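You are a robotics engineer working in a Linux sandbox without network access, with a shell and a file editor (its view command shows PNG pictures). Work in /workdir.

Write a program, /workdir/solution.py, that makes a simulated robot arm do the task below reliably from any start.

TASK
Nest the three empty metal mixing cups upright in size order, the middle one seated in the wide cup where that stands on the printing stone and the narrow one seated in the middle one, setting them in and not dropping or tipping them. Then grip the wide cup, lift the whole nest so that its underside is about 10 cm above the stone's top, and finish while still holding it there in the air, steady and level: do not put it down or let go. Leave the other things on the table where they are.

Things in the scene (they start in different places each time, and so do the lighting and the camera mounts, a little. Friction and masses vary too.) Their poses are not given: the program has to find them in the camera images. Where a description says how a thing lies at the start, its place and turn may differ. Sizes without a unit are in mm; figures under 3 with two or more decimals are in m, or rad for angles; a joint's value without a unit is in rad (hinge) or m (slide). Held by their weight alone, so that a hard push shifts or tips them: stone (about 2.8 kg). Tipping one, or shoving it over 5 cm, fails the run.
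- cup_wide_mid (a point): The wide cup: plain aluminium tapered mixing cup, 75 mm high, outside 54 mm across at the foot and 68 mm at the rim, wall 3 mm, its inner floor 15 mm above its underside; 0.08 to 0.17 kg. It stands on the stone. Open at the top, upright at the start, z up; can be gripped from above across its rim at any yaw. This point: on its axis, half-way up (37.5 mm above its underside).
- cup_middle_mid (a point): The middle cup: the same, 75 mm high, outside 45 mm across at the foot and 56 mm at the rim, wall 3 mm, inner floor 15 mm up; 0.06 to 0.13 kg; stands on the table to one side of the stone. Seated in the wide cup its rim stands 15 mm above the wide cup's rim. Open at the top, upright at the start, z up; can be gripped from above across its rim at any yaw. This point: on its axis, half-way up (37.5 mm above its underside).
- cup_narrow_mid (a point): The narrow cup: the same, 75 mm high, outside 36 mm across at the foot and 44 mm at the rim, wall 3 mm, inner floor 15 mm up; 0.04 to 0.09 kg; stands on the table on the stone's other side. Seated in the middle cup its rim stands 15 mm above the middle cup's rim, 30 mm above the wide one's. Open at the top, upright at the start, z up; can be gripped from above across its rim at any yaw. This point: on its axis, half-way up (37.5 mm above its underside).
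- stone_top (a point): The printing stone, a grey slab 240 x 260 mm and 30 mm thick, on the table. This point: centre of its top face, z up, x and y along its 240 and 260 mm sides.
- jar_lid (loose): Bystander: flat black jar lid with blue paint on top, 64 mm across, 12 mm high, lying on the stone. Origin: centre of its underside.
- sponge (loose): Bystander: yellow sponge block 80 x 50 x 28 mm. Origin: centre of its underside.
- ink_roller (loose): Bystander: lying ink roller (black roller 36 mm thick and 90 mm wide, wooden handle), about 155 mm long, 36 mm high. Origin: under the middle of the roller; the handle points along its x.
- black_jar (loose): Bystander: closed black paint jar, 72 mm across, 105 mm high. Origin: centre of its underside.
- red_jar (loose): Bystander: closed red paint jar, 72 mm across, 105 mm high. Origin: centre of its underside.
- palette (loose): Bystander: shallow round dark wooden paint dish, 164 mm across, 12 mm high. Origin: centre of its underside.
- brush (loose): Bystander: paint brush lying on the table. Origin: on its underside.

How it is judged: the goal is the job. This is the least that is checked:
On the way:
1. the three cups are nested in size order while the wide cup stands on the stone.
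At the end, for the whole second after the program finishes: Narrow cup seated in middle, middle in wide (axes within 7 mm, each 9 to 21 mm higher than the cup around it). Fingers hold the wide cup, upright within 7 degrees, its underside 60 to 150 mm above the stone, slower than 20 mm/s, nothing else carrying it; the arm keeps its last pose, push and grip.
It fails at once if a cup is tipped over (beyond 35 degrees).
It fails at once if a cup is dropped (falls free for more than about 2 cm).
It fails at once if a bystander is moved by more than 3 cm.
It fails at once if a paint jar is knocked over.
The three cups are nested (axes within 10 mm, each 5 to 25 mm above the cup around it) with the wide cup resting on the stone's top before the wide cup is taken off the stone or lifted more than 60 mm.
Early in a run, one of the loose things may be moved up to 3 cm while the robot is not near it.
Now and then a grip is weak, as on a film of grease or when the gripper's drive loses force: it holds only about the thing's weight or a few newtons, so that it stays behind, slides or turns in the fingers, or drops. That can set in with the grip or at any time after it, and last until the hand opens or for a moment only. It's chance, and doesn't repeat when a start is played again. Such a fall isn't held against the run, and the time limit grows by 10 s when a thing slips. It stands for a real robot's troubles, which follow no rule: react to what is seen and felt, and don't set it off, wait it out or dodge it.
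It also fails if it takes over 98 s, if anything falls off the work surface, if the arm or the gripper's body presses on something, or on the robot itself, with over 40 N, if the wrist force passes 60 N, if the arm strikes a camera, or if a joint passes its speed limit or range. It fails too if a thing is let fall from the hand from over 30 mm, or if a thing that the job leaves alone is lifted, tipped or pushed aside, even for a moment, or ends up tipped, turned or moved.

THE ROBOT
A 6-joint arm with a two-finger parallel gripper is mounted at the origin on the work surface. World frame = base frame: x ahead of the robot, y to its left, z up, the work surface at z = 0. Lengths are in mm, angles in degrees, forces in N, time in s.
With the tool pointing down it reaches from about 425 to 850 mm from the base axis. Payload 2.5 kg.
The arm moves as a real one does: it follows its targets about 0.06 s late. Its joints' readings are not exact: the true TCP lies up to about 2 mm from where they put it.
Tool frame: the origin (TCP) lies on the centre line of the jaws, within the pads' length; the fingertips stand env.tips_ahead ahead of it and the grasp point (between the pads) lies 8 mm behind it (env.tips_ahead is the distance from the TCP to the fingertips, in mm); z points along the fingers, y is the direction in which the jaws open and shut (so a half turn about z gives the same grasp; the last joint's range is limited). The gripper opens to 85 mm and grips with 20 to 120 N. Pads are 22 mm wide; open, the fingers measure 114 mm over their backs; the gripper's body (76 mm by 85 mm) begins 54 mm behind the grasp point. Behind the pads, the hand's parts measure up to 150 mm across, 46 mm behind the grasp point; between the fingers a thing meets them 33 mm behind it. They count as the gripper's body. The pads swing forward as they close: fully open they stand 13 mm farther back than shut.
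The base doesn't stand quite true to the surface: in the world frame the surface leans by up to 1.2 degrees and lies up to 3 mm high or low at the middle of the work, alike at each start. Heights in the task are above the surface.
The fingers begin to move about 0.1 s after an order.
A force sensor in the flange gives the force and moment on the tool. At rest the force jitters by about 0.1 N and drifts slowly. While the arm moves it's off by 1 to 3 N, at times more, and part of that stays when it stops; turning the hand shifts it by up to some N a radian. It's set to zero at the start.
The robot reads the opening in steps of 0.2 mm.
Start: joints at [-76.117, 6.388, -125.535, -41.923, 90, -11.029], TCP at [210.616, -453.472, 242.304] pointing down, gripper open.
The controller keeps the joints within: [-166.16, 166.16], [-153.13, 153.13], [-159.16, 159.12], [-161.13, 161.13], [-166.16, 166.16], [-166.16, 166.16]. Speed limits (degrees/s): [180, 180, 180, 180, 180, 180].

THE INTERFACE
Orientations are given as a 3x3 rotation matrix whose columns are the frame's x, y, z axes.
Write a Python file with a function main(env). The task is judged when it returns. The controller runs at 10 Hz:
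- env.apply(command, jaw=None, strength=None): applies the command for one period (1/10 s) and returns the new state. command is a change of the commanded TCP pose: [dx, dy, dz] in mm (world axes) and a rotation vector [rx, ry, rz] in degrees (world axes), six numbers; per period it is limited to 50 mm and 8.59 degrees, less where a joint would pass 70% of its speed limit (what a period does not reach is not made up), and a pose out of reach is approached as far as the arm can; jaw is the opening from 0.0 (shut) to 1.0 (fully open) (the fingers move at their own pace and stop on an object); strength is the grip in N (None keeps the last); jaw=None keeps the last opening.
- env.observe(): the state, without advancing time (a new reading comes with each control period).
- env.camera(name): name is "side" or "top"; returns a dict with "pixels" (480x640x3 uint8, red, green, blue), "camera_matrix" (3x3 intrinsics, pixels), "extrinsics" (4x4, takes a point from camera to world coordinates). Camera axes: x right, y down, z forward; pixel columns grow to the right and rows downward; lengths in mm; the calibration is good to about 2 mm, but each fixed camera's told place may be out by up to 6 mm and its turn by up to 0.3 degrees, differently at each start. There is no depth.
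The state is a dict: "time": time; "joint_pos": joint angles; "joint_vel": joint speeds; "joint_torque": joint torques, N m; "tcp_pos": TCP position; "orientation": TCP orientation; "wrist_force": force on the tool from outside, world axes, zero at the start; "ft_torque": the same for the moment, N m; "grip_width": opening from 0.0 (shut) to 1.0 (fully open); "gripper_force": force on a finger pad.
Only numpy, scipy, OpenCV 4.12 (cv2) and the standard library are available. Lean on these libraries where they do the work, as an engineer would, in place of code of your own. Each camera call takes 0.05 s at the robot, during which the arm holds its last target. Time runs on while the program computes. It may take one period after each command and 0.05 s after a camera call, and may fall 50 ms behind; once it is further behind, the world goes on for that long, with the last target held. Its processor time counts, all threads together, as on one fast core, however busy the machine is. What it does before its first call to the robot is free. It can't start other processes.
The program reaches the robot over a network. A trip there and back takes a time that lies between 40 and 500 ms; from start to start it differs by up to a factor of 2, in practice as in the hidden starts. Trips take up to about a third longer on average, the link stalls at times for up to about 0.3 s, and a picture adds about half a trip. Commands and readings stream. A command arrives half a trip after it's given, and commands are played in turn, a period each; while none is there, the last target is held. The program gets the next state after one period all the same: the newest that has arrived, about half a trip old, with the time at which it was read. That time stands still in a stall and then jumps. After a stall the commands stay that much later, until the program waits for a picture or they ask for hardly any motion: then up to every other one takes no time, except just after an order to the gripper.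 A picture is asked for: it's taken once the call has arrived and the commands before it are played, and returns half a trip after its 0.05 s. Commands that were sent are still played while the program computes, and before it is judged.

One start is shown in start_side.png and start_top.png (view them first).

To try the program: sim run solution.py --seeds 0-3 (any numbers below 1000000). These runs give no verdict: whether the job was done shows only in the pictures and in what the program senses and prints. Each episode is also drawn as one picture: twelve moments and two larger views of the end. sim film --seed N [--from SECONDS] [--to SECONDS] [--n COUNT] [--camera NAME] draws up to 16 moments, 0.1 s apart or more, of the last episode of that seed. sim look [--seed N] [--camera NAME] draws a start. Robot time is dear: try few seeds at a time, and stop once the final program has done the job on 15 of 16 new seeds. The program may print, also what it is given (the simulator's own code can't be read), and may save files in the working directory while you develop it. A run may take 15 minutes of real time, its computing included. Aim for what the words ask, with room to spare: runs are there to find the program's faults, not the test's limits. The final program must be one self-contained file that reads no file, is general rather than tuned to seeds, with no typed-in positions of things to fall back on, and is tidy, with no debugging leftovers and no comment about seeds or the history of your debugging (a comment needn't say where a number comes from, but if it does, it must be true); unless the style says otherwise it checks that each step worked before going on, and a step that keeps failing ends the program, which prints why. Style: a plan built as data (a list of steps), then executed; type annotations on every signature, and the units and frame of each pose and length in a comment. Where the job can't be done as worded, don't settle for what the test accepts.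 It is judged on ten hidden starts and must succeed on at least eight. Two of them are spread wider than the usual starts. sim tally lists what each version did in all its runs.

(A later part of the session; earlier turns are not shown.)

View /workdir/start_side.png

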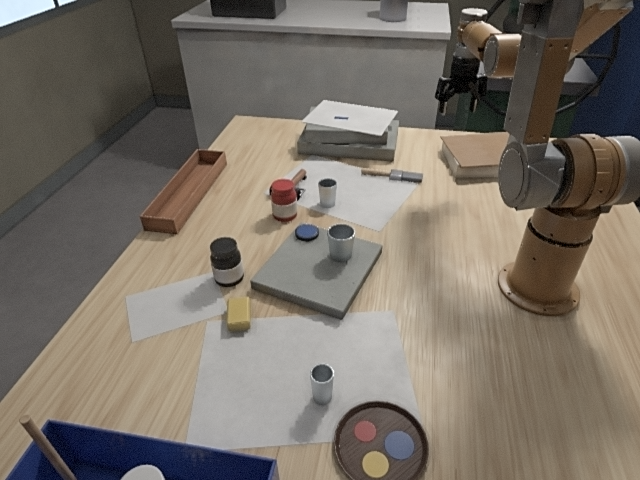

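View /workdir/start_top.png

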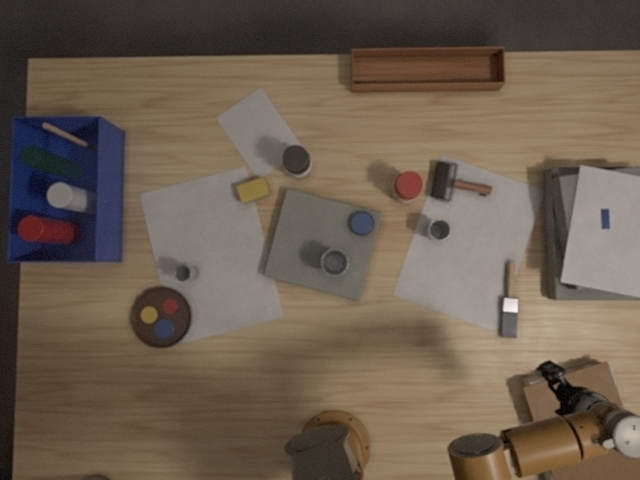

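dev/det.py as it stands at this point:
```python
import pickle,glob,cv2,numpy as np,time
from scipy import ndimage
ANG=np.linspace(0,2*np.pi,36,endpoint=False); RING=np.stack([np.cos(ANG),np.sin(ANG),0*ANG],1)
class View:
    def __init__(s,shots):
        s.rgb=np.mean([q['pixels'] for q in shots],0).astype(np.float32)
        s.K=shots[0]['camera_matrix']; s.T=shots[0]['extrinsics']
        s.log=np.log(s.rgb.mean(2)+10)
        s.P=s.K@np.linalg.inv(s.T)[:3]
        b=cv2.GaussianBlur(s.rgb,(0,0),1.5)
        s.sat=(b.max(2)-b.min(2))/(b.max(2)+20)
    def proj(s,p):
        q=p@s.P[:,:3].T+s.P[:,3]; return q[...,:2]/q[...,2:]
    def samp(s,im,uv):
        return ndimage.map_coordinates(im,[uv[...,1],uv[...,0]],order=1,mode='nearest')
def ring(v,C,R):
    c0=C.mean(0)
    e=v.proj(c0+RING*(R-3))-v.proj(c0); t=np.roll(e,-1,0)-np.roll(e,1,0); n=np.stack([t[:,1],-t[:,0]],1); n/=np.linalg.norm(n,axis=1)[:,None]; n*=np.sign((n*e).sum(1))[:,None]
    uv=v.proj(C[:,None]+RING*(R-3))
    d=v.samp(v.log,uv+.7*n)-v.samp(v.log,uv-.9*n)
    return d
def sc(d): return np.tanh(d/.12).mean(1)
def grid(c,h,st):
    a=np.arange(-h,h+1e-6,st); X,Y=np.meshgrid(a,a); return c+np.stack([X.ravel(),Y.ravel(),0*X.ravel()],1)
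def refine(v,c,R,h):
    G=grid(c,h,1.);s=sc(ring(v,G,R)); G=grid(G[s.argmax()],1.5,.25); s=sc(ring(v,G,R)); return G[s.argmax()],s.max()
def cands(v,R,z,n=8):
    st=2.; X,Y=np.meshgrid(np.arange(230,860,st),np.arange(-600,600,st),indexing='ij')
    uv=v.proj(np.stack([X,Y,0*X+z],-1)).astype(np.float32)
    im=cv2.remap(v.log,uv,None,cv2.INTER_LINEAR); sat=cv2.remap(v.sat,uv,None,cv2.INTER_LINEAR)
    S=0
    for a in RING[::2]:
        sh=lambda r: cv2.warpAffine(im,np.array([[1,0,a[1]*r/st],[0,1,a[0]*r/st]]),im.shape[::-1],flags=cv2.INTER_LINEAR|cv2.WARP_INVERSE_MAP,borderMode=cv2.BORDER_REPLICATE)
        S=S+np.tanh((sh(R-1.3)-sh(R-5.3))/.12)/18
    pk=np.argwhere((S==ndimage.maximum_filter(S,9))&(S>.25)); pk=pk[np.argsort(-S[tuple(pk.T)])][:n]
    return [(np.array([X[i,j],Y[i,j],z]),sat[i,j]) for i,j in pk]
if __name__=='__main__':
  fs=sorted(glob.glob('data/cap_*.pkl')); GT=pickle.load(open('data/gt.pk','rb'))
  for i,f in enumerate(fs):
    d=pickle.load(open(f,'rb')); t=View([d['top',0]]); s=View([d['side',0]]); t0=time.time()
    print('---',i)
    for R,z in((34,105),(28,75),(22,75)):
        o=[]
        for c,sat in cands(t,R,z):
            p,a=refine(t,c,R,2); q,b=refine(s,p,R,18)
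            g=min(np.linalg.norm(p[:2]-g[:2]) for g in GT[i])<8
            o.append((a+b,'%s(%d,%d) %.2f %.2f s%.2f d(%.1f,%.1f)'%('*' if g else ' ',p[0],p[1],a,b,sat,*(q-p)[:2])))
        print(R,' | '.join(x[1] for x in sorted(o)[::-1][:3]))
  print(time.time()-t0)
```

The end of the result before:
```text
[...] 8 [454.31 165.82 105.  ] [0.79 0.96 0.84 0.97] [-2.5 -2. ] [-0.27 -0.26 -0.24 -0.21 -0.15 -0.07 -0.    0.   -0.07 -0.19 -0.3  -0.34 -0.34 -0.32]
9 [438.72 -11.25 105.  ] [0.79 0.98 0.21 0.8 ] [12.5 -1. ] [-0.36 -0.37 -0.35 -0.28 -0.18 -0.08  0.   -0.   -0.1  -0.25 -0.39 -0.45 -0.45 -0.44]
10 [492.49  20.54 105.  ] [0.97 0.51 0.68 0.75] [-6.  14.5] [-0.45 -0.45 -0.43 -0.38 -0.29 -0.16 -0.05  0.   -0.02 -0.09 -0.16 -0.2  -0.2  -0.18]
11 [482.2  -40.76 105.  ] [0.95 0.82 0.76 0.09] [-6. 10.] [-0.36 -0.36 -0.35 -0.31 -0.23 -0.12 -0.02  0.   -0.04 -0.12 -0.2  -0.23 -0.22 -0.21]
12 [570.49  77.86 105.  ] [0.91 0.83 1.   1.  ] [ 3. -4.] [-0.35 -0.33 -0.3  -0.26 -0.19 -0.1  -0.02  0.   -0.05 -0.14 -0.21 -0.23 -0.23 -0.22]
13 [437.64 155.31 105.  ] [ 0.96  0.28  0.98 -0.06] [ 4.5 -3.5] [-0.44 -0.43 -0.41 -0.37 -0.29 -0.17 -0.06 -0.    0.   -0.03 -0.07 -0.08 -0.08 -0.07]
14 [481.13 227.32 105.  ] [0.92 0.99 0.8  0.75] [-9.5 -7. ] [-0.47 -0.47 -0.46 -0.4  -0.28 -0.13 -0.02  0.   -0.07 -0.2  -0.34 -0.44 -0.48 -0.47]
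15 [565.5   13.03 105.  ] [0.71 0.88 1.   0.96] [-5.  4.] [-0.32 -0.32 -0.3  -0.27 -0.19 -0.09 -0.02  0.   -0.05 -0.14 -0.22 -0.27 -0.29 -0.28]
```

```bash
cd /workdir; cat > dev/exp1.py <<'E'
import numpy as np, pickle, time
from scipy.spatial.transform import Rotation as Rot
np.set_printoptions(precision=2,suppress=True,linewidth=200)
def down(yaw):
    return Rot.from_euler('z',yaw,degrees=True)*Rot.from_matrix(np.diag([1.,-1,-1]))
class Arm:
    def __init__(s,env):
        s.env=env; s.s=env.observe(); s.p=s.s['tcp_pos'].copy(); s.R=Rot.from_matrix(s.s['orientation']); s.log=[]
    def step(s,p=None,R=None,**k):
        p=s.p if p is None else p; R=s.R if R is None else R
        s.s=s.env.apply(np.r_[p-s.p,(R*s.R.inv()).as_rotvec(degrees=True)],**k); s.p=np.array(p,float); s.R=R
        s.log.append((s.p.copy(),s.R.as_matrix(),s.s))
    def move(s,p,R,T):
        p0=s.p.copy(); R0=s.R; rv=(R*R0.inv()).as_rotvec(); n=int(T*10)
        c=lambda p:np.array([np.hypot(p[0],p[1]),np.arctan2(p[1],p[0]),p[2]]); a,b=c(p0),c(p)
        for i in range(1,n+1):
            u=(1-np.cos(np.pi*i/n))/2; q=a+(b-a)*u
            s.step(np.array([q[0]*np.cos(q[1]),q[0]*np.sin(q[1]),q[2]]),Rot.from_rotvec(rv*u)*R0)
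    def wait(s,n,**k):
        for i in range(n): s.step(**k)
    def show(s,t=''):
        print(t,'t %.2f'%s.s['time'],'cmd',s.p,'err',s.s['tcp_pos']-s.p,(Rot.from_matrix(s.s['orientation'])*s.R.inv()).as_rotvec(degrees=True),'F',s.s['wrist_force'],'q',s.s['joint_pos'],'w %.1f'%(s.s['grip_width']*85))
def main(env):
    a=Arm(env); a.wait(3); a.show('start')
    a.wait(1,jaw=0.,strength=40)
    R=down(-90)
    for k,(x,y) in enumerate([(420,-270),(600,-270),(450,-120),(420,130),(680,290),(540,380)]):
        a.move(np.array([x,y,150.]),R,2.0); a.wait(3); a.show('hover')
        a.move(np.array([x,y,30.]),R,1.2); a.wait(4); a.show('low')
        f0=a.s['wrist_force'][2]
        for i in range(70):
            a.step(a.p-[0,0,.6])
            if k==0: print(a.s['time'],a.p[2],a.s['tcp_pos'][2],a.s['wrist_force'])
            if a.s['wrist_force'][2]-f0>3: break
        a.show('TOUCH'); print('   ',a.s['tcp_pos']);a.wait(3); a.show('held'); print('   ',a.s['tcp_pos'])
        a.move(np.array([x,y,150.]),R,1.0)
    pickle.dump(a.log,open('/workdir/data/exp1_%d.pk'%time.time_ns(),'wb'))
E
sim run dev/exp1.py --seeds 3
```

```text
seed 3: ran (58.0 s)
  peaks (forces smoothed over 0.04 s; joint_speed as a share of its limit): {'wrist_N': 39.18, 'joint_speed': 0.36}
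  printed:
    start t 0.25 cmd [ 209.64 -449.61  238.13] err [-0.01  0.01 -0.  ] [ 0.  0. -0.] F [-0.11  0.03 -0.17] q [ -76.12    6.39 -125.94  -41.67   90.    -11.03] w 85.0
    hover t 2.64 cmd [ 420. -270.  150.] err [ 1.14 -3.98  4.3 ] [-0.65  0.11  0.  ] F [ 0.01 -1.05 -0.17] q [ -43.78   21.33 -131.77  -63.47   89.45   46.22] w 0.0
    low t 4.21 cmd [ 420. -270.   30.] err [ 0.87 -3.74  3.71] [-0.62  0.16  0.  ] F [ 0.   -0.43 -0.41] q [ -43.77   46.88 -131.85  -89.05   89.44   46.22] w 0.0
    4.3167 29.4 33.75727242849977 [ 0.27 -0.62 -0.35]
    4.45 28.799999999999997 33.904478593880654 [-0.16 -0.72 -0.03]
    4.55 28.199999999999996 34.22502700264897 [-0.06 -0.44 -0.11]
    4.6417 27.599999999999994 33.96023187259792 [-0.44 -0.19 -0.25]
    4.7417 26.999999999999993 33.008918540354586 [ 0.01 -0.33 -0.32]
    4.8417 26.39999999999999 32.138249509182884 [-0.08  0.03 -0.41]
    4.9417 25.79999999999999 31.367895385585452 [-0.08 -0.4  -0.51]
    5.05 25.19999999999999 30.628201285904627 [ 0.23 -0.59 -0.58]
    5.1333 24.599999999999987 30.086892934337545 [ 0.58 -0.75 -0.36]
    5.2417 23.999999999999986 29.414015695786173 [ 0.46 -0.44 -0.33]
    5.3333 23.399999999999984 28.859369459932935 [ 0.57 -0.22 -0.32]
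    5.45 22.799999999999983 28.15486992936115 [ 0.58 -0.49 -0.05]
    5.5417 22.19999999999998 27.609644916459786 [ 0.68 -0.69 -0.61]
    5.625 21.59999999999998 27.098484320479542 [ 0.63 -0.63 -0.4 ]
    5.75 20.99999999999998 26.350579348474334 [ 0.77 -0.37  0.03]
    5.85 20.399999999999977 25.754214742769232 [ 0.61 -0.44 -0.4 ]
    5.95 19.799999999999976 25.146260706188084 [ 0.6  -0.58 -0.32]
    6.05 19.199999999999974 24.546545984180103 [ 0.27 -0.5  -0.02]
    6.1417 18.599999999999973 23.997215012617993 [ 0.44 -0.48 -0.4 ]
    6.2333 17.99999999999997 23.454079117776356 [-0.02 -0.54  0.02]
    6.3333 17.39999999999997 22.849257242183278 [ 0.29 -0.5  -0.29]
    6.45 16.79999999999997 22.153396636221522 [ 0.18 -0.56  0.19]
    6.525 16.199999999999967 21.698947964211804 [-0.02 -0.35  0.06]
    6.6417 15.599999999999968 20.996922635205188 [ 0.15 -0.09  0.27]
    6.7417 14.999999999999968 20.395558304158406 [ 0.35 -0.31  0.22]
    6.8333 14.399999999999968 19.84836886551959 [-0.28 -0.32  0.14]
    6.9333 13.799999999999969 19.249557004683105 [ 0.23 -0.3   0.11]
    7.05 13.199999999999969 18.545846704469312 [ 0.2  -0.52  0.16]
    7.125 12.59999999999997 18.09990702676513 [ 0.09 -0.73 -0.54]
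    7.25 11.99999999999997 17.348400103537593 [ 0.62 -0.79 -0.27]
    7.3167 11.39999999999997 16.952834717029454 [-0.05 -0.65 -0.39]
    7.45 10.79999999999997 16.15356999362856 [ 0.   -0.53 -0.15]
    7.5083 10.19999999999997 15.793093595187765 [ 0.14 -0.84 -0.74]
    7.6333 9.599999999999971 15.053993671785497 [ 0.6  -0.63 -0.42]
    7.75 8.999999999999972 14.352901024119502 [ 0.29 -0.61 -0.25]
    7.8417 8.399999999999972 13.79894681023363 [ 0.16 -0.73 -0.26]
    7.95 7.799999999999972 13.488820048803436 [-3.96  2.91  8.14]
    TOUCH t 7.95 cmd [ 420.  -270.     7.8] err [ 1.07 -3.87  5.69] [-0.69  0.1   0.01] F [-3.96  2.91  8.14] q [ -43.76   51.32 -130.85  -92.57   89.43   46.22] w 0.0
        [ 421.07 -273.87   13.49]
    held t 8.22 cmd [ 420.  -270.     7.8] err [ 1.14 -3.9   5.61] [-0.8   0.01  0.02] F [-11.55   9.77  23.32] q [ -43.75   51.45 -130.89  -92.89   89.42   46.22] w 0.0
        [ 421.14 -273.9    13.41]
    hover t 11.53 cmd [ 600. -270.  150.] err [ 0.86 -3.84  3.96] [-0.64  0.15  0.  ] F [-0.49 -0.39 -0.9 ] q [-32.62  37.93 -98.4  -46.55  89.38  57.38] w 0.0
    low t 13.13 cmd [ 600. -270.   30.] err [ 1.05 -4.01  4.16] [-0.66  0.12 -0.01] F [ 0.16 -0.66 -0.29] q [-32.62  53.94 -98.45 -62.65  89.38  57.38] w 0.0
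    TOUCH t 16.94 cmd [ 600.  -270.     7.2] err [ 1.12 -3.83  6.47] [-0.68  0.11  0.02] F [-4.95  2.67  6.  ] q [-32.61  56.94 -97.7  -64.91  89.37  57.38] w -0.0
        [ 601.12 -273.83   13.67]
    held t 17.24 cmd [ 600.  -270.     7.2] err [ 1.3  -3.87  6.35] [-0.78  0.03  0.03] F [-21.45  11.95  27.62] q [-32.58  57.01 -97.73 -65.14  89.33  57.38] w 0.0
        [ 601.3  -273.87   13.55]
    hover t 20.54 cmd [ 450. -120.  150.] err [ 1.21 -3.97  4.47] [-0.65  0.08 -0.  ] F [ 0.92 -0.57 -0.7 ] q [ -26.86   17.77 -138.23  -66.22   89.38   63.14] w 0.0
    low t 22.15 cmd [ 450. -120.   30.] err [ 1.05 -3.93  3.88] [-0.64  0.14 -0.  ] F [ 0.36 -0.86 -0.61] q [ -26.86   46.99 -138.36  -95.52   89.37   63.14] w 0.0
    TOUCH t 26.15 cmd [ 450. -120.    6.] err [ 1.07 -3.85  6.04] [-0.7   0.07  0.02] F [-5.51  2.78 10.86] q [ -26.84   52.3  -137.19  -99.74   89.34   63.14] w 0.0
        [ 451.07 -123.85   12.04]
    held t 26.44 cmd [ 450. -120.    6.] err [ 1.15 -3.87  5.97] [-0.8  -0.07  0.03] F [-15.86   7.2   28.31] q [ -26.82   52.49 -137.23 -100.14   89.32   63.14] w 0.0
        [ 451.15 -123.87   11.97]
    hover t 29.73 cmd [420. 130. 150.] err [ 1.01 -3.93  4.16] [-0.65  0.13 -0.01] F [ 0.6  -0.58 -0.06] q [   4.43   14.72 -143.22  -67.77   89.36   94.44] w 0.0
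    low t 31.31 cmd [420. 130.  30.] err [ 1.08 -3.93  3.78] [-0.65  0.15 -0.01] F [ 0.04 -0.59 -0.6 ] q [   4.43   47.66 -143.5  -100.96   89.36   94.44] w 0.0
    TOUCH t 35.63 cmd [420.  130.    4.2] err [ 1.01 -3.77  5.64] [-0.64  0.12  0.01] F [-0.66 -1.03  2.67] q [   4.44   53.93 -142.04 -105.8    89.37   94.44] w 0.0
        [421.01 126.23   9.84]
    held t 35.95 cmd [420.  130.    4.2] err [ 1.1  -3.76  5.54] [-0.65 -0.06  0.02] F [-11.89  -2.43  22.43] q [   4.46   54.17 -142.09 -106.27   89.35   94.44] w 0.0
        [421.1  126.24   9.74]
    hover t 39.23 cmd [680. 290. 150.] err [-0.89 -4.81 -0.56] [-0.79  0.5   0.02] F [ 0.45 -0.3  -0.73] q [ 15.51  47.85 -78.18 -35.33  89.38 105.49] w 0.0
    low t 40.84 cmd [680. 290.  30.] err [ 1.13 -3.75  4.29] [-0.64  0.1   0.01] F [ 0.17 -0.08  0.23] q [ 15.53  61.02 -78.13 -48.89  89.41 105.53] w 0.0
    TOUCH t 45.45 cmd [680.  290.    2.4] err [ 1.41 -3.65  6.38] [-0.64  0.03  0.02] F [-4.85 -1.67  5.9 ] q [ 15.54  64.32 -77.13 -51.24  89.39 105.52] w 0.0
        [681.41 286.35   8.78]
    held t 45.74 cmd [680.  290.    2.4] err [ 1.58 -3.61  6.31] [-0.66 -0.03  0.03] F [-18.84  -6.41  20.21] q [ 15.55  64.35 -77.12 -51.32  89.36 105.52] w 0.0
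        [681.58 286.39   8.71]
    hover t 49.04 cmd [540. 380. 150.] err [ 1.11 -3.96  4.22] [-0.64  0.12 -0.01] F [ 0.62 -0.31 -0.42] q [ 26.63  37.72 -98.09 -45.41  89.48 116.64] w 0.0
    low t 50.65 cmd [540. 380.  30.] err [ 0.98 -3.77  4.11] [-0.64  0.12  0.01] F [ 0.5  -0.77 -0.39] q [ 26.65  53.64 -98.33 -61.57  89.48 116.64] w 0.0
    TOUCH t 55.24 cmd [540.  380.    2.4] err [ 1.07 -3.9   5.56] [-0.64  0.11 -0.  ] F [-2.28 -1.75  4.08] q [ 26.63  57.46 -97.36 -64.43  89.48 116.64] w 0.0
        [541.07 376.1    7.96]
    held t 55.54 cmd [540.  380.    2.4] err [ 1.25 -3.81  5.49] [-0.63  0.02  0.01] F [-13.18  -8.37  18.02] q [ 26.65  57.51 -97.37 -64.58  89.44 116.64] w 0.0
        [541.25 376.19   7.89]
seed 3 drawn, picture: /workdir/pics/film_17_3.png
1 run
```

```bash
cd /workdir; python3 - <<'E'
import numpy as np
P=np.array([(421,-274,13.65),(601,-274,13.8),(451,-124,12.25),(421,126,9.9),(681,286,8.9),(541,376,8.05)])
A=np.c_[np.ones(6),P[:,:2]]; c=np.linalg.lstsq(A,P[:,2]-11,rcond=None)[0]; print(c,A@c-P[:,2]+11)
E
python3 - <<'E'
src=open('/workdir/dev/det.py').read().split("if __name__")[0]+open('/workdir/dev/exp1.py').read().split("def main")[0]+'''
def tz(p): return -0.65+0.0019*p[0]-0.0088*p[1]
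def recess(w): return (56.9-np.sqrt(57.15**2-(w/2-4.9)**2))*13/13.9
def main(env):
    a=Arm(env); a.p=np.array([210.616,-453.472,242.304]); a.R=down(np.degrees(np.arctan2(a.s['orientation'][1,0],a.s['orientation'][0,0])))
    S={}
    def shot(tag,c):
        q=env.camera(c); S[tag,c]=(q,env.observe()); return View([q])
    t=shot('0','top'); s=shot('0','side'); pos={}
    for R,z in((34,105),(28,75),(22,75)):
        o=[]
        for c,sat in cands(t,R,z):
            if R==34 and c[0]>640: continue
            c[2]+=tz(c); p,u=refine(t,c,R,4); q,b=refine(s,p,R,18); o.append((u+b-2*sat,tuple(p),tuple(q)))
        pos[R]=np.array(max(o)[1:]); print(R,pos[R])
    bias=np.mean([v[1]-v[0] for v in pos.values()],0)*[.5,.3,0]
    P={R:v[0]+bias for R,v in pos.items()}; S['P']=P; S['pos']=pos
    def yaw(p): 
        d=s.T[:2,3]-p[:2]; return down(np.degrees(np.arctan2(d[1],d[0]))-180)
    Z=np.array([0,0,1.]); W=P[34]; Y=yaw(W)
    for k,(R,off) in enumerate(((28,5),(22,0))):
        g=P[R]+Z*(11-recess(2*R)-10)+[off,0,0]
        a.move(np.r_[g[:2],220],Y,3); a.move(g+Z*40,Y,1.2); a.wait(3); a.show('hover'); shot('h%d'%R,'side'); shot('h%d'%R,'top')
        a.move(g,Y,1); a.wait(3); a.show('at'); shot('a%d'%R,'side')
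        for i in range(14):
            a.step(jaw=0.,strength=25); print('  ',a.s['time'],'%.1f %.1f'%(a.s['grip_width']*85,a.s['gripper_force']),a.s['wrist_force'])
        shot('g%d'%R,'side')
        a.move(g+Z*140,Y,1.5); a.wait(3); a.show('up'); shot('u%d'%R,'side')
        seat=W+Z*(15*(k+1)+11-recess(2*R)-10)
        a.move(seat+Z*85,Y,2); a.wait(4); a.show('over'); shot('o%d'%R,'side'); shot('o%d'%R,'top')
        a.move(seat+Z*6,Y,3); a.wait(3); a.show('in'); f0=a.s['wrist_force'][2]; print('seat',seat)
        for i in range(40):
            a.step(a.p-Z*.4); print('  %.2f %.2f'%(a.p[2],a.s['tcp_pos'][2]),a.s['wrist_force'])
            if a.s['wrist_force'][2]-f0>2: break
        a.step(np.r_[a.p[:2],a.s['tcp_pos'][2]+.3])
        for i in range(4): a.step(); print('  %.2f %.2f'%(a.p[2],a.s['tcp_pos'][2]),a.s['wrist_force'])
        shot('s%d'%R,'side')
        for i in range(8): a.step(jaw=1.); print('   %.1f'%(a.s['grip_width']*85),end='')
        a.move(a.p+Z*70,Y,1); a.wait(2); shot('r%d'%R,'side')
    g=W+Z*(11-recess(68)-10); a.move(g+Z*10,Y,1.2); a.move(g,Y,1.5); a.wait(3); a.show('wide')
    for i in range(10):
        a.step(jaw=0.,strength=50); print('  ',a.s['time'],'%.1f %.1f'%(a.s['grip_width']*85,a.s['gripper_force']),a.s['wrist_force'])
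    shot('g34','side'); a.move(g+Z*100,Y,2); a.wait(4); a.show('end'); shot('e','side')
    S['log']=a.log
    pickle.dump(S,open('/workdir/data/exp2.pk','wb'))
'''
open('/workdir/dev/exp2.py','w').write(src)
E
sim run dev/exp2.py --seeds 3
```

```text
[-0.43731173  0.00134997 -0.00890214] [-0.07978692  0.01320837  0.02539158  0.10935785  0.03600894 -0.10417982]
seed 3: stopped at 8.06 s: the force at the wrist passed 60 N (8.06 s, 0.48 s of it while the program computed)
  peaks (forces smoothed over 0.04 s; joint_speed as a share of its limit): {'wrist_N': 60.31, 'joint_speed': 0.29}
  printed:
    34 [[605.75 -58.   106.01]
     [605.5  -57.5  106.01]]
    28 [[531.5  233.5   73.32]
     [531.   235.75  73.32]]
    22 [[ 519.   -371.25   78.61]
     [ 516.5  -373.75   78.61]]
    hover t 5.30 cmd [535.96 233.53 109.99] err [0.4  0.06 0.15] [ 0.02 -0.04 -0.01] F [ 0.14 -0.04 -0.43] q [  14.12   36.36 -115.96  -62.36   90.01   89.15] w 85.0
    at t 7.11 cmd [535.96 233.53  69.99] err [0.85 0.11 1.17] [ 0.02 -0.19  0.01] F [-2.91 -1.75  8.4 ] q [  14.13   42.84 -115.94  -68.97   89.97   89.15] w 85.0
       7.6 85.0 4.0 [-2.74 -1.86  7.76]
       7.7083 85.0 4.0 [-2.76 -1.75  7.81]
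       7.8083 76.4 17.8 [-9.55 -4.43 35.14]
       7.9083 62.7 25.0 [-13.67  -5.14  49.46]
seed 3 drawn, picture: /workdir/pics/film_18_3.png
1 run
```

```bash
cd /workdir; sim film --seed 3 --from 6 --to 8.1 --n 9 --camera side
```

View /workdir/pics/film_18_3.png

```text
picture: /workdir/pics/part_0_3.png
```

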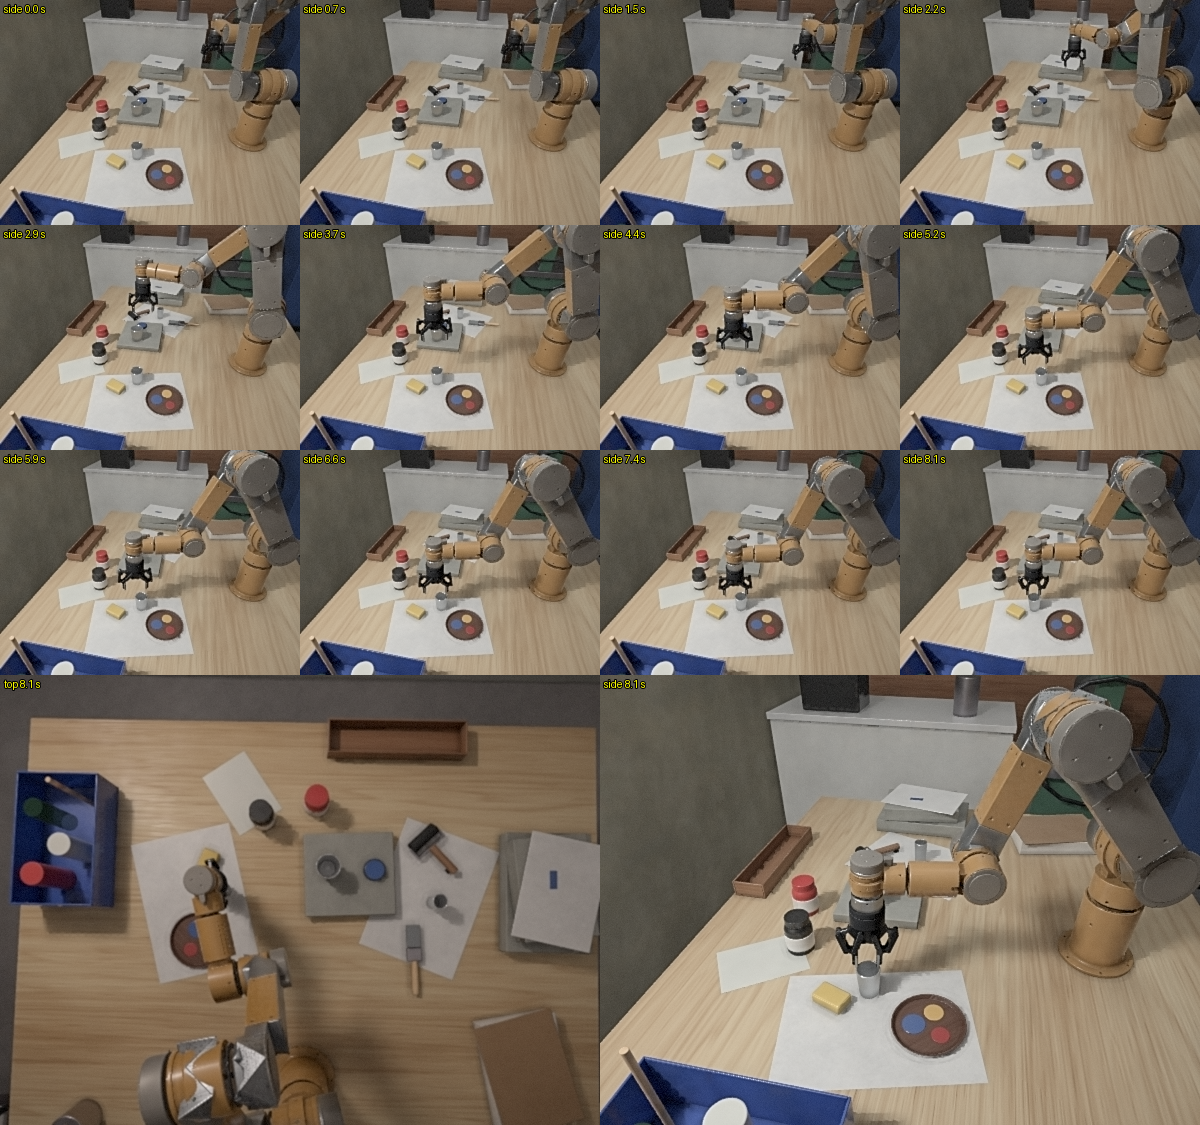

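```bash
cd /workdir; sim film --seed 3 --from 2.9 --to 4.4 --n 16 --camera top
```

```bash
cd /workdir; ls pics
```

```text
picture: /workdir/pics/part_1_3.png
```

```text
film_17_3.png
film_18_3.png
look_1.png
look_2.png
look_3.png
part_0_3.png
part_1_3.png
sides.png
tops.png
z0.png
z1.png
```

View /workdir/pics/part_1_3.png

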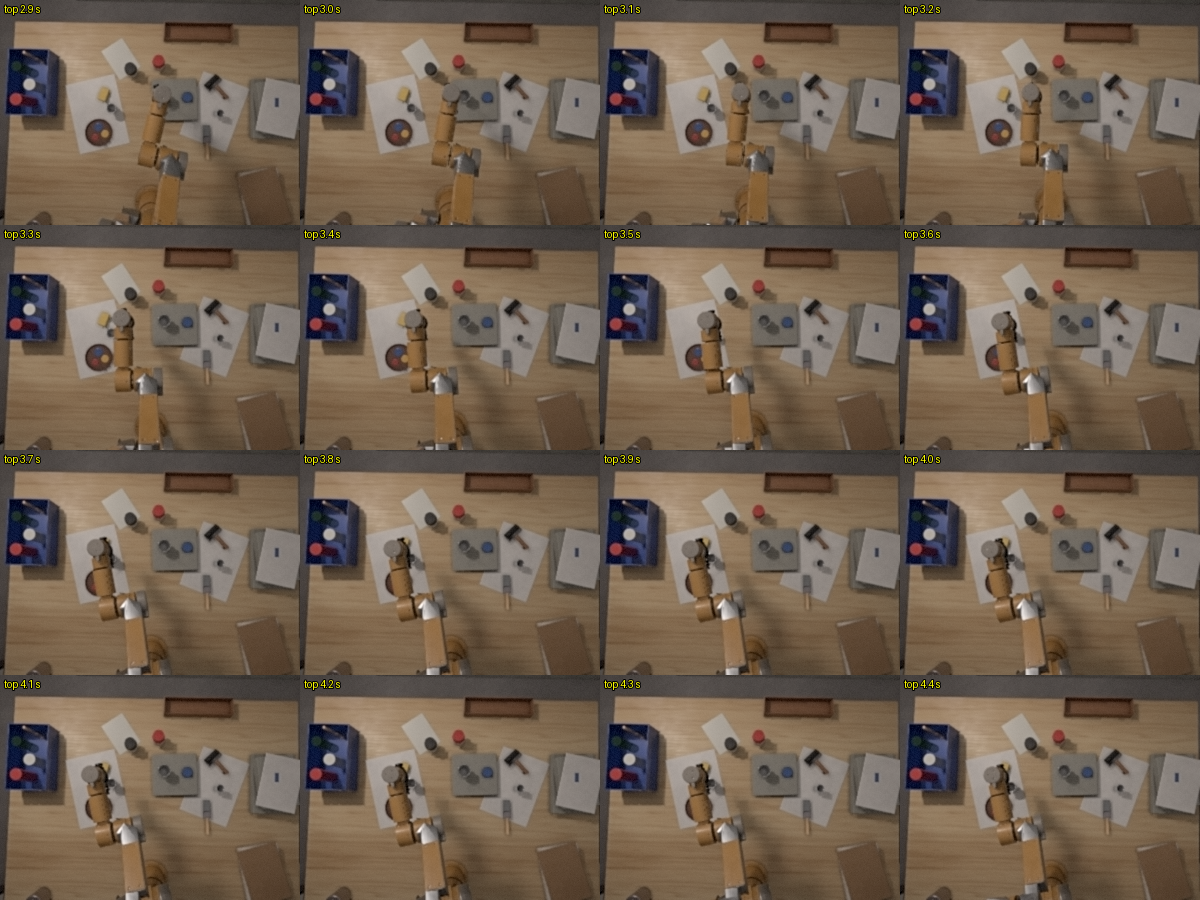

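```bash
cd /workdir; python3 - <<'E'
s=open('dev/exp2.py').read()
s=s.replace("shot('h%d'%R,'side'); shot('h%d'%R,'top')","q,b=refine(shot('h%d'%R,'side'),pos[R][1],R,36); print('moved',q-pos[R][1],b); g=g+q-pos[R][1]; a.move(g+Z*25,Y,1)")
s=s.replace("-0.65+0.0019*p[0]-0.0088*p[1]","-0.44+0.00135*p[0]-0.0089*p[1]")
open('dev/exp2.py','w').write(s)
E
sim run dev/exp2.py --seeds 3
```

```text
seed 3: ran (53.29 s, 0.43 s of it while the program computed)
  peaks (forces smoothed over 0.04 s; joint_speed as a share of its limit): {'wrist_N': 9.48, 'joint_speed': 0.29}
  printed:
    34 [[605.75 -58.   105.89]
     [605.75 -58.   105.89]]
    28 [[531.5  233.5   73.21]
     [531.   235.75  73.21]]
    22 [[ 519.   -371.5    78.57]
     [ 516.75 -373.5    78.57]]
    hover t 5.12 cmd [536.04 233.52 109.89] err [0.4  0.   0.13] [ 0.01 -0.03 -0.01] F [ 0.62 -0.22 -0.19] q [  14.11   36.39 -115.94  -62.37   90.     89.15] w 85.0
    moved [-19.75   0.25   0.  ] 0.99065137
    at t 7.75 cmd [516.29 233.77  69.89] err [-0.03 -0.   -0.03] [-0.  0.  0.] F [ 0.28 -0.37 -0.22] q [  14.64   41.8  -119.71  -71.51   90.     89.67] w 85.0
       8.1 85.0 0.0 [ 0.34 -0.42 -0.45]
       8.1833 85.0 0.0 [ 0.31 -0.81 -0.17]
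       8.3 75.1 0.0 [ 0.07 -0.37 -0.11]
       8.3917 62.5 0.3 [-0.57 -0.97  0.56]
       8.4583 54.5 26.7 [ 0.17 -0.26  1.49]
       8.6 54.5 26.8 [ 0.42 -0.03  1.12]
       8.7 54.5 26.8 [ 0.34 -0.1   1.1 ]
       8.8 54.5 26.8 [0.28 0.13 1.61]
       8.9 54.5 26.8 [0.33 0.   1.3 ]
       9.0 54.5 26.8 [ 0.78 -0.14  1.28]
       9.0917 54.5 26.8 [ 0.26 -0.06  1.43]
       9.1917 54.5 26.8 [ 0.42 -0.18  1.45]
       9.2917 54.5 26.8 [ 0.32 -0.04  1.48]
       9.3833 54.5 26.8 [ 0.51 -0.04  1.36]
    up t 11.44 cmd [516.29 233.77 209.89] err [-0.44 -0.1  -0.55] [-0.02  0.07  0.  ] F [-0.17  0.01 -1.87] q [  14.65   19.87 -115.69  -45.48   90.     89.66] w 54.5
    over t 14.14 cmd [605.29 -57.98 202.57] err [-0.02  0.19 -0.05] [0.01 0.   0.02] F [ 0.01 -0.1  -1.73] q [ -14.51   25.95 -107.6   -43.54   90.01   60.49] w 54.5
    in t 17.93 cmd [605.29 -57.98 123.57] err [ 0.   -0.02  0.08] [-0.  0.  0.] F [ 0.57  0.17 -1.29] q [ -14.52   36.37 -110.78  -57.16   90.     60.5 ] w 54.5
    seat [605.29 -57.98 117.57]
      123.17 123.62 [ 0.27 -0.27 -1.08]
      122.77 123.62 [ 0.1  -0.19 -1.33]
      122.37 123.58 [ 0.46 -0.28 -1.09]
      121.97 123.14 [ 0.73 -0.13 -0.93]
      121.57 122.54 [ 0.22 -0.51 -1.15]
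      121.17 122.17 [ 0.6  -0.83 -1.04]
      120.77 121.72 [ 0.6  -0.52 -1.47]
      120.37 121.45 [ 0.11  0.04 -1.63]
      119.97 120.92 [ 0.84 -0.3  -1.51]
      119.57 120.58 [ 0.28 -0.29 -1.01]
      119.17 120.15 [ 0.61 -0.49 -1.24]
      118.77 119.75 [ 0.12 -0.12 -1.36]
      118.37 119.32 [-0.18 -0.43 -1.47]
      117.97 118.92 [-0.   -0.49 -1.15]
      117.57 118.58 [ 0.2  -0.77 -0.98]
      117.17 118.15 [ 0.4  -0.63 -1.39]
      116.77 118.12 [-0.14 -0.4   0.66]
      116.37 118.09 [-0.3  -0.06  2.52]
      118.39 118.04 [-1.5   0.29  7.6 ]
      118.39 118.06 [-0.5   0.4   6.12]
      118.39 118.12 [ 0.93 -0.4   1.64]
      118.39 118.10 [ 0.73 -0.39  2.17]
       54.5   54.5   61.5   76.4   84.8   85.0   85.0   85.0hover t 27.28 cmd [ 518.54 -371.47  117.36] err [ 0.21 -0.17  0.17] [-0.02 -0.03  0.01] F [ 0.   -0.46 -0.25] q [ -44.24   40.14 -104.26  -54.44   90.01   30.77] w 85.0
    moved [-0.75 -1.    0.  ] 0.9974665
    at t 29.92 cmd [ 517.79 -372.48   77.36] err [-0.24  0.25 -0.27] [0.03 0.02 0.  ] F [ 0.42 -0.05  0.4 ] q [ -44.36   45.76 -104.46  -60.18   90.     30.67] w 85.0
       30.2583 85.0 0.0 [ 0.02 -0.25  0.26]
       30.3583 85.0 0.0 [ 0.21 -0.42  0.11]
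       30.45 77.4 0.0 [ 0.3 -0.5  0.1]
       30.5667 61.2 0.0 [ 0.12 -0.29  0.01]
       30.65 48.9 0.0 [ 0.11 -0.23  0.19]
       30.7667 42.2 25.7 [ 0.69 -0.15  3.84]
       30.8583 42.2 25.5 [ 0.24 -0.23  1.37]
       30.9583 42.2 25.5 [ 0.2  -0.01  1.59]
       31.05 42.2 25.5 [ 0.27 -0.22  1.22]
       31.1583 42.2 25.5 [ 0.08 -0.31  1.52]
       31.2417 42.2 25.5 [ 0.45 -0.08  1.48]
       31.325 42.2 25.5 [ 0.05 -0.44  1.39]
       31.4667 42.2 25.5 [ 0.3  -0.23  1.09]
       31.5667 42.2 25.5 [ 0.19 -0.3   1.22]
    up t 33.62 cmd [ 517.79 -372.48  217.36] err [-0.29  0.3  -0.45] [0.05 0.04 0.  ] F [-0.12 -0.13 -1.54] q [ -44.36   28.13 -100.2   -38.26   90.     30.67] w 42.2
    over t 36.24 cmd [605.29 -57.98 219.68] err [-0.01 -0.15  0.03] [-0.01 -0.   -0.01] F [ 0.03 -0.15 -1.21] q [ -14.53   24.01 -106.45  -40.46   89.99   60.5 ] w 42.2
    in t 40.03 cmd [605.29 -57.98 140.68] err [0.01 0.05 0.04] [ 0.01 -0.    0.  ] F [-0.16 -0.55  0.15] q [ -14.52   33.93 -110.39  -54.32   90.01   60.5 ] w 42.2
    seat [605.29 -57.98 134.68]
      140.28 140.74 [-0.3  -0.73 -0.5 ]
      139.88 140.73 [ 0.11 -0.16 -0.5 ]
      139.48 140.67 [-0.08 -0.06 -0.54]
      139.08 139.96 [-0.01 -0.4  -0.9 ]
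      138.68 139.52 [ 0.08 -0.56 -0.34]
      138.28 139.16 [-0.22 -0.47 -0.34]
      137.88 138.83 [-0.01 -0.41 -0.43]
      137.48 138.39 [-0.06 -0.25 -0.33]
      137.08 138.03 [-0.03 -0.08 -0.26]
      136.68 137.64 [ 0.16 -0.27 -0.34]
      136.28 137.30 [-0.   -0.44 -0.3 ]
      135.88 136.90 [ 0.27 -0.4  -0.45]
      135.48 136.50 [-0.03 -0.4  -0.41]
      135.08 135.96 [ 0.22 -0.45 -1.15]
      134.68 135.59 [-0.14  0.09 -0.69]
      134.28 135.23 [ 0.34  0.18 -0.55]
      133.88 134.90 [-0.24 -0.41 -0.04]
      133.48 134.88 [-0.28 -0.18  1.62]
      133.08 134.84 [-0.72 -0.15  3.62]
      135.14 134.76 [-1.68 -0.03  8.55]
      135.14 134.84 [-0.02 -0.18  3.5 ]
      135.14 134.86 [1.06 0.04 2.5 ]
      135.14 134.85 [1.28 0.   2.86]
       42.2   42.2   48.2   66.3   77.6   85.0   85.0   85.0wide t 47.98 cmd [605.29 -57.98  99.68] err [ 0.02 -0.01  0.03] [-0.01 -0.    0.  ] F [-0.01 -0.38 -0.05] q [ -14.52   39.93 -111.06  -61.     89.99   60.5 ] w 85.0
       48.0667 85.0 0.0 [ 0.2  -0.41  0.05]
       48.175 85.0 0.0 [ 0.18 -0.36  0.04]
       48.2583 80.5 0.0 [ 0.19 -0.33  0.08]
       48.375 65.2 56.3 [-1.75  0.77  8.72]
       48.4583 65.0 55.8 [2.08 0.29 0.8 ]
       48.5583 65.0 56.2 [ 0.98 -0.17  4.2 ]
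       48.65 65.0 56.3 [ 0.64 -0.77  5.51]
       48.7333 65.0 56.2 [ 0.19 -0.38  5.58]
       48.8583 65.0 56.2 [ 0.8  -0.61  5.2 ]
       48.9667 65.0 56.2 [ 0.53 -0.32  5.36]
    end t 51.61 cmd [605.29 -57.98 199.68] err [-0.09  0.04 -0.13] [0.   0.02 0.  ] F [ 0.31 -0.28 -4.2 ] q [ -14.52   26.29 -107.78  -44.05   90.     60.5 ] w 65.0
seed 3 drawn, picture: /workdir/pics/film_19_3.png
1 run
```

```bash
cd /workdir; cat > dev/v2.py <<'E'
from det import *
S=pickle.load(open('data/exp2.pk','rb')); ims=[]
for k,v in S.items():
    if isinstance(k,tuple) and k[0]!='0' and k[1]=='side':
        V=View([v[0]]); c=V.proj(v[1]['tcp_pos']-[0,0,25])
        im=cv2.resize(cv2.getRectSubPix(v[0]['pixels'],(80,100),tuple(map(float,c))),None,fx=4,fy=4,interpolation=cv2.INTER_CUBIC)[...,::-1].copy()
        cv2.putText(im,k[0],(5,20),0,.7,(0,0,255),2); ims.append(im)
ims+= [ims[0]*0]*(-len(ims)%6)
cv2.imwrite('pics/e.png',np.vstack([np.hstack(ims[i:i+6]) for i in range(0,len(ims),6)]))
E
python3 dev/v2.py
```

View /workdir/pics/e.png

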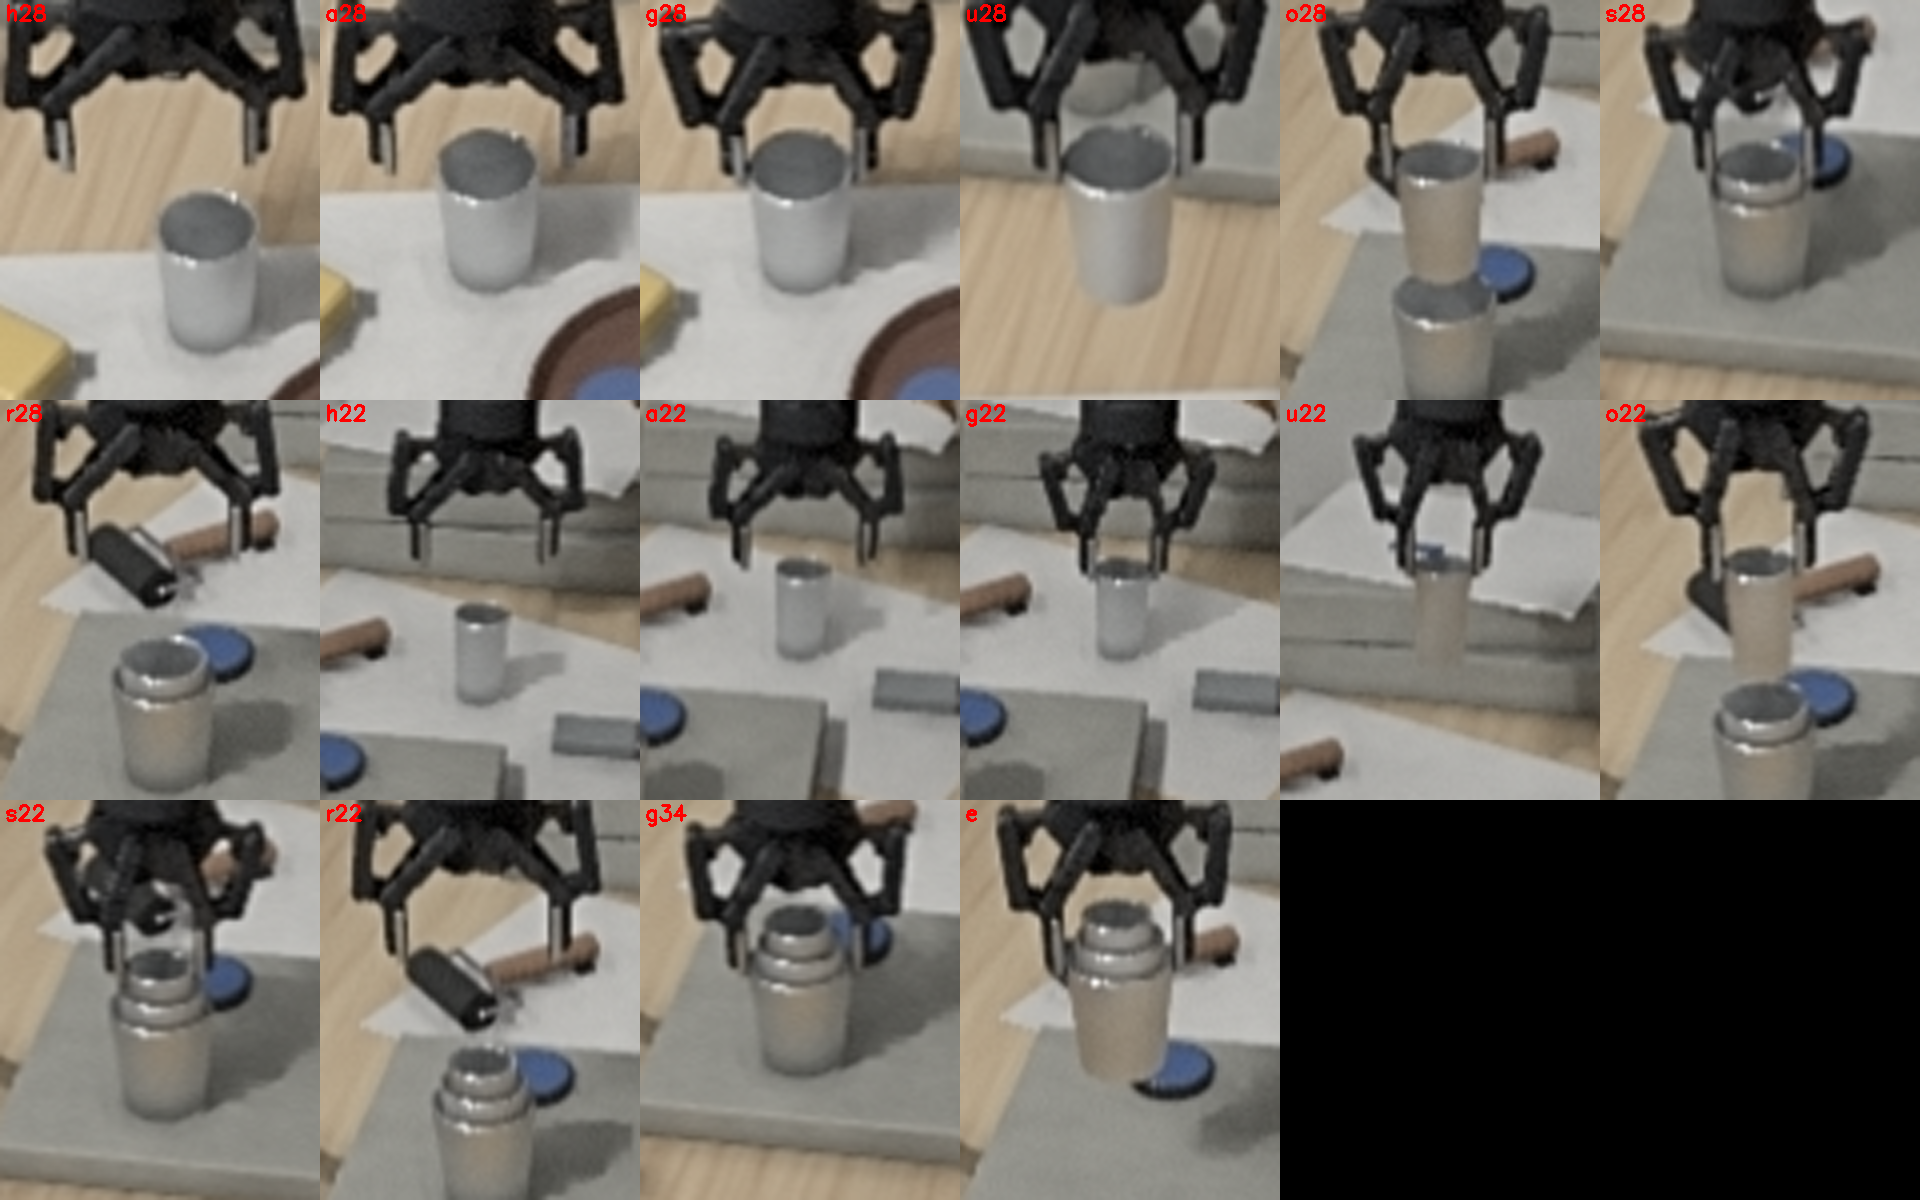

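```bash
cd /workdir; cat > dev/det3.py <<'E'
from det import *
fs=sorted(glob.glob('data/cap_*.pkl')); GT=pickle.load(open('data/gt.pk','rb'))
np.set_printoptions(linewidth=220,precision=2,suppress=True)
def tz(p): return -0.44+0.00135*p[0]-0.0089*p[1]
def normals(v,c0,R):
    e=v.proj(c0+RING*R)-v.proj(c0); t=np.roll(e,-1,0)-np.roll(e,1,0); n=np.stack([t[:,1],-t[:,0]],1); n/=np.linalg.norm(n,axis=1)[:,None]; n*=np.sign((n*e).sum(1))[:,None]; return n
soft=lambda d,k=.1:d/(abs(d)+k)
def feats(v,C,R,px):
    n=normals(v,C.mean(0),R); uv=v.proj(C[:,None]+RING*(R-1.5)); m=v.samp(v.log,uv)
    return soft(m-v.samp(v.log,uv-px*n)).mean(1),soft(np.maximum(m-v.samp(v.log,uv+px*n),0)).mean(1)
def sil(v,C,R,F):
    c=C.mean(0); d=c-v.T[:3,3]; d[2]=0; d/=np.linalg.norm(d); u=np.array([d[1],-d[0],0]); h=np.linspace(.15,.9,10)[:,None]; out=0
    L=np.log(v.rgb+10)
    segs=[(sg*u*(R+(F-R)*h)-h*[0,0,75],np.array([sg,0.])) for sg in(-1,1)]
    a=np.linspace(-.9,.9,8)[:,None]; segs.append((F*(u*np.sin(a)-d*np.cos(a))-[0,0,75],np.array([0,1.])))
    for p,n in segs:
        uv=v.proj(C[:,None]+p); g=np.stack([v.samp(L[...,k],uv+.8*n)-v.samp(L[...,k],uv-.8*n) for k in range(3)],-1)
        out=out+soft(np.linalg.norm(g,axis=-1)/1.7).mean(1)/3
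    return out
FO={34:27,28:22.5,22:18}
for i,f in enumerate(fs):
    d=pickle.load(open(f,'rb')); t=View([d['top',0],d['top',1]]); s=View([d['side',0],d['side',1]]); line=''
    for j in (1,0,2):
        c=np.array(GT[i][j]); c[2]+=tz(c); G=grid(c,7,.5); best=None
        for R in ([34] if j==1 else [28,22]):
            a,b=feats(t,G,R,2.2); sc_=a+.5*b; k=sc_.argmax()
            if best is None or sc_[k]>best[0]: best=(sc_[k],G[k],R)
        ts,p,R=best
        G2=grid(p,45,1.); a,b=feats(s,G2,R,1.6); e=sil(s,G2,R,FO[R]); line+=' || R%d %.2f'%(R,ts)
        for S in (a+.5*b,a+.5*b+e):
            k=S.argmax(); far=np.linalg.norm(G2-G2[k],axis=1)>10; line+=' (%3d,%3d) %.2f/%.2f'%(*(G2[k]-p)[:2],S[k],S[far].max())
    print(i,line)
E
python3 dev/det3.py
```

```text
0  || R34 0.96 (  4, -6) 0.85/0.43 (  4, -6) 1.39/0.80 || R28 0.85 (  4, -7) 0.84/0.38 (  4, -7) 1.40/0.65 || R22 0.92 (  6, -5) 0.83/0.47 (  5, -7) 1.40/0.84
1  || R34 0.95 (  3,  5) 0.72/0.30 (  2,  5) 1.26/0.72 || R22 0.98 (  0,  6) 0.87/0.58 (  0,  5) 1.47/0.82 || R28 0.88 (  1, 12) 0.75/0.51 (  1,  9) 1.35/1.06
2  || R34 0.92 (  0,  1) 0.91/0.42 ( -1,  1) 1.53/0.70 || R28 0.97 ( -1,  3) 0.86/0.29 ( -1,  2) 1.42/0.69 || R22 0.91 (  1, -4) 0.87/0.62 (  1, -5) 1.48/0.95
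3  || R34 1.00 ( -7,  5) 0.56/0.22 ( -8,  5) 1.07/0.59 || R22 0.99 ( -8,  3) 0.84/0.31 ( -8,  3) 1.36/0.63 || R28 0.91 ( -4, 15) 0.69/0.58 ( -6, 13) 1.10/0.80
4  || R34 0.56 ( -3,  2) 0.36/0.28 ( -2,  1) 0.73/0.52 || R28 0.86 ( -3, -1) 0.87/0.39 ( -3, -1) 1.29/0.52 || R22 0.89 (  1,  2) 0.81/0.48 (  1,  2) 1.36/0.85
5  || R34 1.00 (  3,  6) 0.52/0.32 ( -1,  5) 0.93/0.61 || R22 1.02 ( -1,  4) 0.78/0.42 ( -1,  4) 1.28/0.68 || R28 0.89 (  2,  5) 0.77/0.40 (  2,  4) 1.31/0.73
6  || R34 1.05 ( -1,  7) 0.83/0.34 ( -1,  7) 1.39/0.67 || R28 0.90 (  0,  7) 0.84/0.38 (  0,  6) 1.31/0.60 || R22 0.94 ( -1,  7) 0.86/0.57 (  0,  4) 1.41/0.94
7  || R34 0.96 (  1,  3) 0.78/0.24 (  1,  3) 1.35/0.61 || R22 0.87 (  2,  8) 0.94/0.55 (  2,  8) 1.49/0.81 || R28 0.78 ( -2,  8) 0.84/0.63 ( -2,  5) 1.35/0.89
8  || R34 1.00 ( -3, -4) 0.96/0.19 ( -3, -4) 1.36/0.53 || R28 0.88 ( -3, -2) 1.01/0.38 ( -3, -2) 1.40/0.59 || R22 0.85 ( -3, -4) 0.80/0.44 ( -2, -3) 1.33/0.95
9  || R34 1.06 ( 12, -1) 0.43/0.42 ( 12, -1) 0.83/0.62 || R28 0.79 ( 12,  0) 0.57/0.25 ( 13,  0) 1.09/0.67 || R22 0.80 ( 13,  1) 0.83/0.54 ( 13, -1) 1.37/1.09
10  || R34 0.99 ( -5, 15) 0.71/0.31 ( -5, 14) 1.27/0.64 || R22 0.97 ( -6, 10) 0.92/0.40 ( -6, 10) 1.44/0.66 || R28 0.92 ( -4, 20) 0.80/0.38 ( -4, 19) 1.42/0.81
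11  || R34 1.04 ( -5, 11) 0.68/0.29 ( -4, 11) 1.08/0.59 || R28 0.85 ( -5,  9) 0.74/0.27 ( -5,  9) 1.22/0.60 || R22 0.97 (  0, 14) 0.80/0.64 ( -1, 13) 1.25/0.91
12  || R34 1.00 (  3, -4) 1.29/0.41 (  3, -4) 1.86/0.68 || R22 0.94 (  1, -2) 1.29/0.56 (  1, -2) 1.69/0.83 || R28 1.04 (  5, -6) 1.29/0.79 (  6, -6) 1.88/1.13
13  || R34 0.91 (  5, -3) 0.87/0.32 (  5, -3) 1.50/0.71 || R28 0.93 (  6, -3) 1.24/0.36 (  6, -4) 1.86/0.71 || R22 0.91 (  5, -8) 0.92/0.82 (  4, -8) 1.59/1.43
14  || R34 1.14 ( -9, -8) 0.84/0.24 ( -9, -8) 1.39/0.61 || R22 1.25 (-10, -8) 0.92/0.38 (-10, -8) 1.48/0.64 || R28 0.89 ( -8, -6) 0.74/0.43 ( -8, -7) 1.28/0.84
15  || R34 0.89 ( -5,  5) 1.26/0.39 ( -6,  5) 1.90/0.73 || R28 0.84 ( -3,  2) 1.22/0.41 ( -3,  2) 1.78/0.67 || R22 1.07 ( -3,  2) 0.97/0.88 ( -5,  3) 1.58/1.39
```

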